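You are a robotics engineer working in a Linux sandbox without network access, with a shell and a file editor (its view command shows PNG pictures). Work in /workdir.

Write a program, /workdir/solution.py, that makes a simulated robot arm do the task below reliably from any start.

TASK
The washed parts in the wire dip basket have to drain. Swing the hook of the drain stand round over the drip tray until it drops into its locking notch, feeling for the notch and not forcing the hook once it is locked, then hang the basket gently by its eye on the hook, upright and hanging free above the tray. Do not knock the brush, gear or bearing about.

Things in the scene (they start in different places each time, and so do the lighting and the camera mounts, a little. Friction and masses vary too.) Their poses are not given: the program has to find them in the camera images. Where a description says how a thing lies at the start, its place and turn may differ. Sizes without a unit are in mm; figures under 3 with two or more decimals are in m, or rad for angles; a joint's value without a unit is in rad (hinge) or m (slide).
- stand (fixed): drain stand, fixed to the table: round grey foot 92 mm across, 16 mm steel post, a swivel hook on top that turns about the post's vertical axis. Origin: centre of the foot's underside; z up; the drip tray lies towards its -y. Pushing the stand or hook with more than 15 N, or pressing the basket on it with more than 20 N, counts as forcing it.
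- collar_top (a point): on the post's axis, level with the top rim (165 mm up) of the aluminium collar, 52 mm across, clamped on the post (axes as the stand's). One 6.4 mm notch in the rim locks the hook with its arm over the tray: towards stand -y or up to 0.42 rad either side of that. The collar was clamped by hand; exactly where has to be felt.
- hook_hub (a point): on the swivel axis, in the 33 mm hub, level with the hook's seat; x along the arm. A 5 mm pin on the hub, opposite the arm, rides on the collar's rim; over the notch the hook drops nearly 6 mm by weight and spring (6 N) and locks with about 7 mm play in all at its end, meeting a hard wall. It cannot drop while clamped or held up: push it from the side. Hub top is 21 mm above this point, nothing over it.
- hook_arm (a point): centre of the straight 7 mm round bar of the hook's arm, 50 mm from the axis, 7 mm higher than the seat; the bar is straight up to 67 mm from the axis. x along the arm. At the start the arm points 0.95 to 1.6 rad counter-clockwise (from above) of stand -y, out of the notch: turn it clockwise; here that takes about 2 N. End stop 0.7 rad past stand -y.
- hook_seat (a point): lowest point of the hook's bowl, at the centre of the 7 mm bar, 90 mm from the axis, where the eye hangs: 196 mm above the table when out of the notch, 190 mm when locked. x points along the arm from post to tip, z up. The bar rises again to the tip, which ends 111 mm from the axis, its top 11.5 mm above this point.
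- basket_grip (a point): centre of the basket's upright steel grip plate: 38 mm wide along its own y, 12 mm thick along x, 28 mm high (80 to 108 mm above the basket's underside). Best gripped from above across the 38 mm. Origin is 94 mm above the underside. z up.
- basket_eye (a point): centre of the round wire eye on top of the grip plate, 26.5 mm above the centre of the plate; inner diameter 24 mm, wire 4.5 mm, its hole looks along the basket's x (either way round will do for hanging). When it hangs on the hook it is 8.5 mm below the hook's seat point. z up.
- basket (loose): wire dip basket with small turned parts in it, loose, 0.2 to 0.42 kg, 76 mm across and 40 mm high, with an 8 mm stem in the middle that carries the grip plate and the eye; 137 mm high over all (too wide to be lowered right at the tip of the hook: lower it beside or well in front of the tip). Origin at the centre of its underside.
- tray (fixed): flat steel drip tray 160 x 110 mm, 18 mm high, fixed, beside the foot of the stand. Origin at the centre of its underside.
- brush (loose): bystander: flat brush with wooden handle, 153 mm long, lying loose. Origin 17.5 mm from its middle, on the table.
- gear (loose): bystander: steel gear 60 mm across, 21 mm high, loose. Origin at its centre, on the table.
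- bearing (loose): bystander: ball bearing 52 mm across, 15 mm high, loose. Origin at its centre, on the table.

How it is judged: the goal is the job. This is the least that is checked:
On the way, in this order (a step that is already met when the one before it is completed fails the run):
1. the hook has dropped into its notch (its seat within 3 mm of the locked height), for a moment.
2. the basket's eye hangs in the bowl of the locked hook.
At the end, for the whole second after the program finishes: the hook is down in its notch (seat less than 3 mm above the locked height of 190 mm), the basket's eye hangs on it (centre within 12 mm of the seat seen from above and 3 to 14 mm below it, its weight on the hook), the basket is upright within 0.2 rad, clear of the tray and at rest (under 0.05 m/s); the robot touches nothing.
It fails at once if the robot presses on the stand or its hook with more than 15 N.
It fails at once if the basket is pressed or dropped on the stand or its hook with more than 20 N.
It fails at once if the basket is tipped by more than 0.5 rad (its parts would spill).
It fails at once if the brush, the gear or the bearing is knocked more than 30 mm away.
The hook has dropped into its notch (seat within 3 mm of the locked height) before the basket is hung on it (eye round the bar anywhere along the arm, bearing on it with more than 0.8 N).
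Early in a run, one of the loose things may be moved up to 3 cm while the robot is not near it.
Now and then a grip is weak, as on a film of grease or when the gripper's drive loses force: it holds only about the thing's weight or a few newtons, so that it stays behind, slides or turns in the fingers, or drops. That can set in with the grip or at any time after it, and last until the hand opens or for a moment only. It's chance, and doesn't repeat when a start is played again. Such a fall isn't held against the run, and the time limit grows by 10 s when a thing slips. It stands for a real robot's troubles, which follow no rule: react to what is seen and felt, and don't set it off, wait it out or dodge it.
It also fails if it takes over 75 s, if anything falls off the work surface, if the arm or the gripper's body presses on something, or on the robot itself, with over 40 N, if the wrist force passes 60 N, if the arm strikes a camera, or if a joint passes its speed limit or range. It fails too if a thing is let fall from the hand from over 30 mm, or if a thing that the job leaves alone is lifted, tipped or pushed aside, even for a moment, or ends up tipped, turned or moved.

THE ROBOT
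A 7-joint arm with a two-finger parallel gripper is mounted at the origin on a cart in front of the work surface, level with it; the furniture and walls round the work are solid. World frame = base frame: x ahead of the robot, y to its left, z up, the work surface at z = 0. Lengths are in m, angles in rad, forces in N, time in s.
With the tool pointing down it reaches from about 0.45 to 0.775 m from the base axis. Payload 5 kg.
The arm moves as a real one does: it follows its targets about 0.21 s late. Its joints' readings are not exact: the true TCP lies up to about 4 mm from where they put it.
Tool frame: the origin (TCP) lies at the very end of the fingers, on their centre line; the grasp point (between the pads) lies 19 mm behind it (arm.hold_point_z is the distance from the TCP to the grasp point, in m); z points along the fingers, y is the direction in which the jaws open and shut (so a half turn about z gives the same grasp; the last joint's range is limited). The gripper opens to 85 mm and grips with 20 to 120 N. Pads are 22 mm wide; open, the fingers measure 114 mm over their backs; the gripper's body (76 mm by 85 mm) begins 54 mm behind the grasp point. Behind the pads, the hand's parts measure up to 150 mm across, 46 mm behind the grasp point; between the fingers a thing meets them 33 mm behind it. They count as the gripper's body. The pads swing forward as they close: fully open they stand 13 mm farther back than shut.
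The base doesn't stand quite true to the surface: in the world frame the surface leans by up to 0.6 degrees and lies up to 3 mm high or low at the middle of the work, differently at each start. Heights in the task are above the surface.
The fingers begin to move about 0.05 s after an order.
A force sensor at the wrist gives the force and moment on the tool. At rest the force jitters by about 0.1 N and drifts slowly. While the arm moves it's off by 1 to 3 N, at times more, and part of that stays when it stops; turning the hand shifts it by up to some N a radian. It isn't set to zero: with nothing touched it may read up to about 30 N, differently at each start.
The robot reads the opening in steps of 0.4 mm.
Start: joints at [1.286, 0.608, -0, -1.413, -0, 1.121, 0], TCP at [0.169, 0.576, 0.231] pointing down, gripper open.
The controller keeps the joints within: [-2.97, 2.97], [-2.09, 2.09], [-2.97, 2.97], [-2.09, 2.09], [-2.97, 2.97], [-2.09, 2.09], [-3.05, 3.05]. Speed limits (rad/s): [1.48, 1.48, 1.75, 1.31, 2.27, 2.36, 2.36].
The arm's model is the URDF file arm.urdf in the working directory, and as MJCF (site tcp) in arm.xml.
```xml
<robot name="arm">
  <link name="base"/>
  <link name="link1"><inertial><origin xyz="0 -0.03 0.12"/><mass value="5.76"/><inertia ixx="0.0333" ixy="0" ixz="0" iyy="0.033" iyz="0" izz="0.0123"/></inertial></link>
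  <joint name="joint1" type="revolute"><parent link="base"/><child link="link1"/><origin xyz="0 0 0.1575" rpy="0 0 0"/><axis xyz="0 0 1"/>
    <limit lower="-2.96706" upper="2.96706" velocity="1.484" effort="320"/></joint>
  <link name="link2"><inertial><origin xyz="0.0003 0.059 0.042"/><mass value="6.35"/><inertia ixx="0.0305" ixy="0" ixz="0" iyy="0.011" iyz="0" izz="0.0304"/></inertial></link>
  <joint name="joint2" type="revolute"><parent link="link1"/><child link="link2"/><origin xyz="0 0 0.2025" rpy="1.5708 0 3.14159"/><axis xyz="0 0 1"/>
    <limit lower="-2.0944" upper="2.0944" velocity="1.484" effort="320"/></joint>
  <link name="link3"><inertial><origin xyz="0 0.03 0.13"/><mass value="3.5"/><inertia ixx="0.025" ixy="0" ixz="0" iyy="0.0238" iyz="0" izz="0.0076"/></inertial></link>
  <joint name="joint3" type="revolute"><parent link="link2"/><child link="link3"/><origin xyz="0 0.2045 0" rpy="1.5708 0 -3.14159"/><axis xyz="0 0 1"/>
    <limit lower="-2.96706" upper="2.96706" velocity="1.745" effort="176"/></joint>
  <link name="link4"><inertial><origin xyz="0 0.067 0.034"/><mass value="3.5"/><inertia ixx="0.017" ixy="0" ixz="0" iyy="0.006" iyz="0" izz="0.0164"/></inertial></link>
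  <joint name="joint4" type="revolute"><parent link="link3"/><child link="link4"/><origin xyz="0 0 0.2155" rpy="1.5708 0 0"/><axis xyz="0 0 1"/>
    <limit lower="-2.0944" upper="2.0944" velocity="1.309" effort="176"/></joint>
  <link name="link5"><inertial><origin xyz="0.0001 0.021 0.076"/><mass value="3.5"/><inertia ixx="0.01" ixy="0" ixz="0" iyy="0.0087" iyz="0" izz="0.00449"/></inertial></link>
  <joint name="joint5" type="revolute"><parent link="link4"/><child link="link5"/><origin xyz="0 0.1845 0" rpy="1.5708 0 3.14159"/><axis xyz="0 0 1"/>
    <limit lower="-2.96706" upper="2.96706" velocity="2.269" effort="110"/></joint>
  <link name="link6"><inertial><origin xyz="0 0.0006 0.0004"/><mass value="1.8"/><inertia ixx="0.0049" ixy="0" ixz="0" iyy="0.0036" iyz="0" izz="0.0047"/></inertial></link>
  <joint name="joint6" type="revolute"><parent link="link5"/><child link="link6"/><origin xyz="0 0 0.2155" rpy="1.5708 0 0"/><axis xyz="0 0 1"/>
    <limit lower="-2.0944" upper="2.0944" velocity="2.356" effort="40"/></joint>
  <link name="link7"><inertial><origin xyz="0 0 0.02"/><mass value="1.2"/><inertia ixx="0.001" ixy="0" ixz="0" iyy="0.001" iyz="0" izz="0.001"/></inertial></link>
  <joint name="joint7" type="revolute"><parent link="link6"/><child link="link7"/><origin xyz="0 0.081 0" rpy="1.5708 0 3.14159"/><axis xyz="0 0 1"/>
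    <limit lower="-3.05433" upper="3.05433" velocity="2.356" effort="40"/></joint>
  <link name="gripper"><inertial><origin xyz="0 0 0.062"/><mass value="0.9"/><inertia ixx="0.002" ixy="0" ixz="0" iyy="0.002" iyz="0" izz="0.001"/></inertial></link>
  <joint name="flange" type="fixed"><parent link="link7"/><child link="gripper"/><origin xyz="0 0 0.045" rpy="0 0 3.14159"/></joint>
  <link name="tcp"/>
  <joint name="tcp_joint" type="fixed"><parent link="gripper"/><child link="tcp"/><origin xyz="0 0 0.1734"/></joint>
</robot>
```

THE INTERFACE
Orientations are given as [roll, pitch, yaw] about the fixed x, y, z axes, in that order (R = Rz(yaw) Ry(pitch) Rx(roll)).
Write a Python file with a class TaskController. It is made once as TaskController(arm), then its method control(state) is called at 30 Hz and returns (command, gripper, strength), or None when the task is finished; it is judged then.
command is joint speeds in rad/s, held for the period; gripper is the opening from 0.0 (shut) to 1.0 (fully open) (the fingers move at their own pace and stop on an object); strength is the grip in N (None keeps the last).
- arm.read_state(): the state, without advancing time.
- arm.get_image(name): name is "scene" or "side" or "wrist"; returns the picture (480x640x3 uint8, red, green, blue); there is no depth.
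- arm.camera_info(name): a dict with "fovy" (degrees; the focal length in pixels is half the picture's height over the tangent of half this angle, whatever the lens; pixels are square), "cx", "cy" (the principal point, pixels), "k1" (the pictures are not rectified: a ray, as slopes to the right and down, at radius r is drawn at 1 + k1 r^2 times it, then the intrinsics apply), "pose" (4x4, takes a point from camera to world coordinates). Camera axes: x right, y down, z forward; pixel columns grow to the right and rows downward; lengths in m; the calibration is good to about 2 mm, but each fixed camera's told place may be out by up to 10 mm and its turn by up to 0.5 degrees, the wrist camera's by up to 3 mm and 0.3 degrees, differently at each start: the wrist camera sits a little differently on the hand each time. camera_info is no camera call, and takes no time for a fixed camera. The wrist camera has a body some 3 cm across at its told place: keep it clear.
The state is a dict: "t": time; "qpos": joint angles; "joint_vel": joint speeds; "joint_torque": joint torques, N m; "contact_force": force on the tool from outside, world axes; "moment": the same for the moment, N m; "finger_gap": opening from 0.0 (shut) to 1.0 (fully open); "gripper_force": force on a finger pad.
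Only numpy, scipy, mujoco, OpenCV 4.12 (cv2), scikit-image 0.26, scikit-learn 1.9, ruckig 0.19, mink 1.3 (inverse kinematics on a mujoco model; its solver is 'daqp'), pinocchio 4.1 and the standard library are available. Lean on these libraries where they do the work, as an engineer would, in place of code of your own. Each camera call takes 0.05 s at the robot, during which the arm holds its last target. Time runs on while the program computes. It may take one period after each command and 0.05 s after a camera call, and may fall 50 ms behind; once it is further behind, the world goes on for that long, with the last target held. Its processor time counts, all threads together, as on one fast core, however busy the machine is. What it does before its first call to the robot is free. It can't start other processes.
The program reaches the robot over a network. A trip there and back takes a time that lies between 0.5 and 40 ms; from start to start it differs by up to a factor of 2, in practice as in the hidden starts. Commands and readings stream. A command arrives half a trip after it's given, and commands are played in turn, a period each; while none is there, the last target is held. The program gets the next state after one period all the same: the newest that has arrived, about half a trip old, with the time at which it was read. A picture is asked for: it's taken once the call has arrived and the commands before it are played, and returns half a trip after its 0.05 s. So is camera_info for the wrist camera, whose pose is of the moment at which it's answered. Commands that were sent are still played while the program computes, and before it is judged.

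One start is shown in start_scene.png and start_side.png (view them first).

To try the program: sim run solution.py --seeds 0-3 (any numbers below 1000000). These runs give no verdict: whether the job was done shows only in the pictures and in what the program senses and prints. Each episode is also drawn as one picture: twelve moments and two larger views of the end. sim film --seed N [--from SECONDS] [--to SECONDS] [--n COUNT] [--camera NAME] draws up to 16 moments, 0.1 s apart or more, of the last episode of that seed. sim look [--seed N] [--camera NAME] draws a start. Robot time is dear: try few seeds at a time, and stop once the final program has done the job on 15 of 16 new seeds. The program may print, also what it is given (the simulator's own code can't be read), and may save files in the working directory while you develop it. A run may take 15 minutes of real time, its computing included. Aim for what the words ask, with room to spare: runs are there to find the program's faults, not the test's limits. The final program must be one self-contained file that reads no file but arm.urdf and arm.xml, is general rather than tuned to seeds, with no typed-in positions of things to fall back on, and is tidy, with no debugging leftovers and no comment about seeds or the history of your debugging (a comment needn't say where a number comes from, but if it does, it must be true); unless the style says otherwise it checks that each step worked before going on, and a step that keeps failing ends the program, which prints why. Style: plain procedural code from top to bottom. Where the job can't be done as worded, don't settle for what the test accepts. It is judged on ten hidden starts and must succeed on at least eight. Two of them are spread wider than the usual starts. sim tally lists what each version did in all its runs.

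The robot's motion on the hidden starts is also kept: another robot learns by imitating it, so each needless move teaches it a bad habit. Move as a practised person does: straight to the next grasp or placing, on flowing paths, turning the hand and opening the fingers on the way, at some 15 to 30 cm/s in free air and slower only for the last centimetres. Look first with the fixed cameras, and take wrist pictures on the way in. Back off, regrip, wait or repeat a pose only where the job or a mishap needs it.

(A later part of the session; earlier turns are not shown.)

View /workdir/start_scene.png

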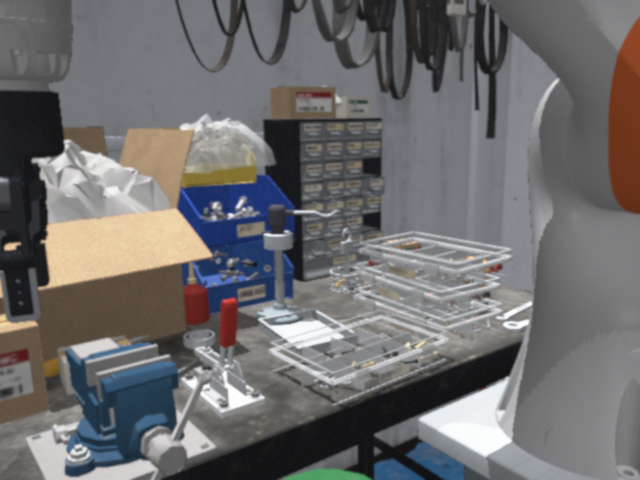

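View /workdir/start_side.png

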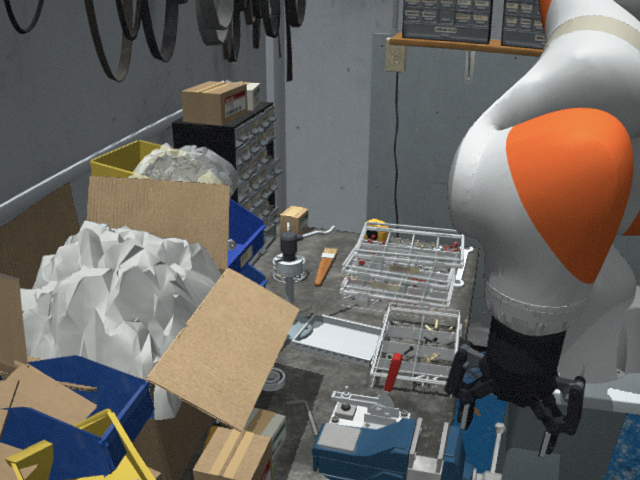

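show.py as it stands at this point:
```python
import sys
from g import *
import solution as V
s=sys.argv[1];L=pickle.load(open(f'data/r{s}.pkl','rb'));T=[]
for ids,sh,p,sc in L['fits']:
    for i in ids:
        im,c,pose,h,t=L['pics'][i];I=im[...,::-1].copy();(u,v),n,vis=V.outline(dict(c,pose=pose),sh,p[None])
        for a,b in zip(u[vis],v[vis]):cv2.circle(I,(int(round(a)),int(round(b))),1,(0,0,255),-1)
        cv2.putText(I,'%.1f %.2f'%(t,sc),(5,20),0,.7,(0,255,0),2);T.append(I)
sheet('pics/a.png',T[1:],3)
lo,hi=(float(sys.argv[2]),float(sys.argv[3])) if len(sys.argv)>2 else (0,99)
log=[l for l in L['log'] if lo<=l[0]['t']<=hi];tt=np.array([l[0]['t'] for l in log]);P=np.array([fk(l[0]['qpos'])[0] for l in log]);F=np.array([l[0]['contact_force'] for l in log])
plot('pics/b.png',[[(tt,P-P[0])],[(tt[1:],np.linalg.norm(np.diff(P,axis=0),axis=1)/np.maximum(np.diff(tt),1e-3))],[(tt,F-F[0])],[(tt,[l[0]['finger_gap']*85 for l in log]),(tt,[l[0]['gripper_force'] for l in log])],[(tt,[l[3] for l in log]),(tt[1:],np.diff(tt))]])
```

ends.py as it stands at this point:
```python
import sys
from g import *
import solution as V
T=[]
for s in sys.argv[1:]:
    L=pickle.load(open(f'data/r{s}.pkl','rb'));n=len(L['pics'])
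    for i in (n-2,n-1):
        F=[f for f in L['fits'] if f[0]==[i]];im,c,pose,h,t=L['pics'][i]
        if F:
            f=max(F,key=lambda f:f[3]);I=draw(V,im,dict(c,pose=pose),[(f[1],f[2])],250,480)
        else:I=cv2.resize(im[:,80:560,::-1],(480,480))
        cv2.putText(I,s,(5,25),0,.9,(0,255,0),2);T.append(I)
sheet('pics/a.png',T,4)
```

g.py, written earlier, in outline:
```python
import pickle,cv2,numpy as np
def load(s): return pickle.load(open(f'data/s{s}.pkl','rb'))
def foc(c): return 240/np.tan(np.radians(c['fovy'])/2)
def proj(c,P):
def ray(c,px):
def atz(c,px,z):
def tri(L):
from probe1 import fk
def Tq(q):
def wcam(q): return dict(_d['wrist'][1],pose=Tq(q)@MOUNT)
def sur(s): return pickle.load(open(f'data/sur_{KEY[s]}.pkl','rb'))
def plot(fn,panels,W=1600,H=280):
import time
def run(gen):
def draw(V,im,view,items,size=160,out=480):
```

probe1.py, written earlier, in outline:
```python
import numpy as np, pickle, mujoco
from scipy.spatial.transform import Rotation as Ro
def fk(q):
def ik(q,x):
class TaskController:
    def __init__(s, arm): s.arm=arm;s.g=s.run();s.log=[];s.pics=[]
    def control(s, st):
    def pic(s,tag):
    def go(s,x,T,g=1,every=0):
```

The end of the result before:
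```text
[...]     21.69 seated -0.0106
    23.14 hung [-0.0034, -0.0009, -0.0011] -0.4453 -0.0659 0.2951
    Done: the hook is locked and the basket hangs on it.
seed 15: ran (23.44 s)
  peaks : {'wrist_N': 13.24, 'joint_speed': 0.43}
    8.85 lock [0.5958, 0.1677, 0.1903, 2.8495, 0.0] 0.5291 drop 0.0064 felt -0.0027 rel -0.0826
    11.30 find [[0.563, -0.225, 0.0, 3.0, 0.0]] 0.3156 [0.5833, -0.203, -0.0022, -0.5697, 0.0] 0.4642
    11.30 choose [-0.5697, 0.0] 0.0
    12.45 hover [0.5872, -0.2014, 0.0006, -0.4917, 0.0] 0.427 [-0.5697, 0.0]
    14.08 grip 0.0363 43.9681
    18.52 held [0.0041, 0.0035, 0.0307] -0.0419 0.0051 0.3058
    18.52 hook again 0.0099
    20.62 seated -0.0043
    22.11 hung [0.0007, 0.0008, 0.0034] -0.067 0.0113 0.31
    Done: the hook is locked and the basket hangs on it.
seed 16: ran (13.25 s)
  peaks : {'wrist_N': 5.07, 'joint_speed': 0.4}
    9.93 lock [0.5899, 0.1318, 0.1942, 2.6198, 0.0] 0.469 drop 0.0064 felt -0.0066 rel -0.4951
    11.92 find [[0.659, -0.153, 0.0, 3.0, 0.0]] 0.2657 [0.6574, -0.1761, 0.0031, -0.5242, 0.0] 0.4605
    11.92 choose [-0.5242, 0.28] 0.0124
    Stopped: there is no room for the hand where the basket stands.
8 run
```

```bash
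cd /workdir; python3 show.py 13; cp pics/a.png pics/c.png; python3 show.py 12 10.5 14;  python3 ends.py 14 15; sim film --seed 14 --from 21.4 --to 24.4 --n 6 --camera wrist; python3 - <<'E'
from g import *
from probe1 import ik
q=np.array([-.15,.9,0,-1.1,0,1.1,0])
for y in np.linspace(0,2.9,20):q=ik(q,np.array([.67,-.1,.1,y]))
for e in (0,.1,.2,.3,.4,.5,.6):q[2]=e;q=ik(q,np.array([.67,-.1,.1,2.9]));print(q)
for s in range(9,17):
    L=pickle.load(open(f'data/r{s}.pkl','rb'));f=np.array([l[0]['gripper_force'] for l in L['log'] if l[2]==0 and l[0]['t']<10.5]);f=f[f>0];print(s,f[:5].round(2),np.median(f).round(2),f.max().round(2))
L=pickle.load(open(f'data/r12.pkl','rb'))
for l in L['log']:
    if 11.1<l[0]['t']<12.1:print('%.2f'%l[0]['t'],fk(l[0]['qpos'])[0][2].round(4),l[0]['contact_force']-L['log'][0][0]['contact_force'],round(l[0]['gripper_force'],2),round(l[0]['finger_gap']*85,1))
E
```

View /workdir/pics/c.png

View /workdir/pics/a.png

```text
picture: /workdir/pics/part_2_14.png
[-0.1482  0.9329 -0.     -1.1926 -0.      1.016  -3.0482]
[-0.203   0.9351  0.1    -1.1926 -0.0945  1.0182 -2.9937]
[-0.2574  0.9418  0.2    -1.1926 -0.1891  1.0248 -2.9396]
[-0.311   0.9529  0.3    -1.1926 -0.2838  1.0359 -2.8861]
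[-0.3635  0.9686  0.4    -1.1926 -0.3786  1.0515 -2.8335]
[-0.4144  0.989   0.5    -1.1926 -0.4737  1.0718 -2.7822]
[-0.4632  1.0142  0.6    -1.1926 -0.569   1.0971 -2.7325]
9 [0.2  0.66 0.66 0.66 0.66] 0.59 3.06
10 [0.31 0.56 0.56 0.57 0.58] 0.5 2.9
11 [0.64 0.68 0.7  0.7  0.69] 0.69 3.09
12 [0.64 0.62 0.62 0.62 0.62] 0.62 2.89
13 [0.   0.69 0.7  0.69 0.68] 0.68 3.4
14 [0.63 0.63 0.62 0.62 0.61] 0.53 3.11
15 [0.3  0.63 0.64 0.64 0.62] 0.51 2.96
16 [0.64 0.63 0.61 0.61 0.6 ] 0.52 3.02
11.13 0.0955 [-3.6215  0.9835  5.2663] 4.59 37.8
11.17 0.0957 [-2.0159  0.043  10.7953] 44.78 36.7
11.20 0.0957 [-2.7234  0.1458 10.8477] 44.65 36.7
11.23 0.0957 [-3.0694  0.3231 11.0372] 44.65 36.7
11.27 0.0957 [-3.1016  0.3583 11.3359] 44.66 36.7
11.30 0.0957 [-3.2347  0.3394 11.4701] 44.67 36.7
11.33 0.0957 [ 0.1175 -0.0371  3.3118] 45.9 36.7
11.37 0.0955 [-1.4301  0.1351  4.8693] 46.33 36.7
11.40 0.0955 [ 0.0938 -0.1776 -1.8088] 36.99 36.7
11.43 0.0954 [ 0.1213 -0.3294 -0.4158] 13.06 37.5
11.47 0.0954 [ 0.1314 -0.4837 -0.9418] 9.62 37.5
11.50 0.0955 [ 0.1058 -0.5092 -1.1622] 8.5 37.5
11.53 0.0959 [ 0.4127 -0.3029 -1.0595] 8.18 37.5
11.57 0.0966 [ 0.3368 -0.2238 -1.1713] 7.92 37.5
11.60 0.0978 [-0.081   0.0443 -0.8139] 7.49 37.5
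11.63 0.0996 [ 0.3398  0.0505 -1.4424] 6.87 37.5
11.67 0.1019 [ 0.4207  0.2916 -1.3248] 6.08 37.5
11.70 0.1048 [-0.7884  0.9335 -1.2678] 5.13 37.5
11.73 0.1082 [-1.0893  1.0168 -0.8809] 3.8 37.5
11.77 0.1121 [-0.3504  0.3071 -1.6106] 1.46 36.7
11.80 0.1164 [-0.3036  0.4161 -2.7551] 7.08 31.7
11.83 0.1208 [-0.1446 -0.5145 -0.975 ] 9.29 31.3
11.87 0.1253 [-0.9378  0.7981 -1.9004] 6.83 31.3
11.90 0.1297 [-0.5396  1.1771  1.1566] 7.05 29.4
11.93 0.1339 [-1.5571  1.2504  3.0491] 2.0 25.6
11.97 0.1376 [ 2.0268 -0.2139  2.9784] 1.02 20.3
12.00 0.1407 [ 0.0484 -0.5029  1.1045] 0.0 14.9
12.03 0.1431 [-0.4843 -0.4094  1.4517] 0.0 9.6
12.07 0.1448 [-0.1898  0.0555  1.6068] 0.0 4.2
```

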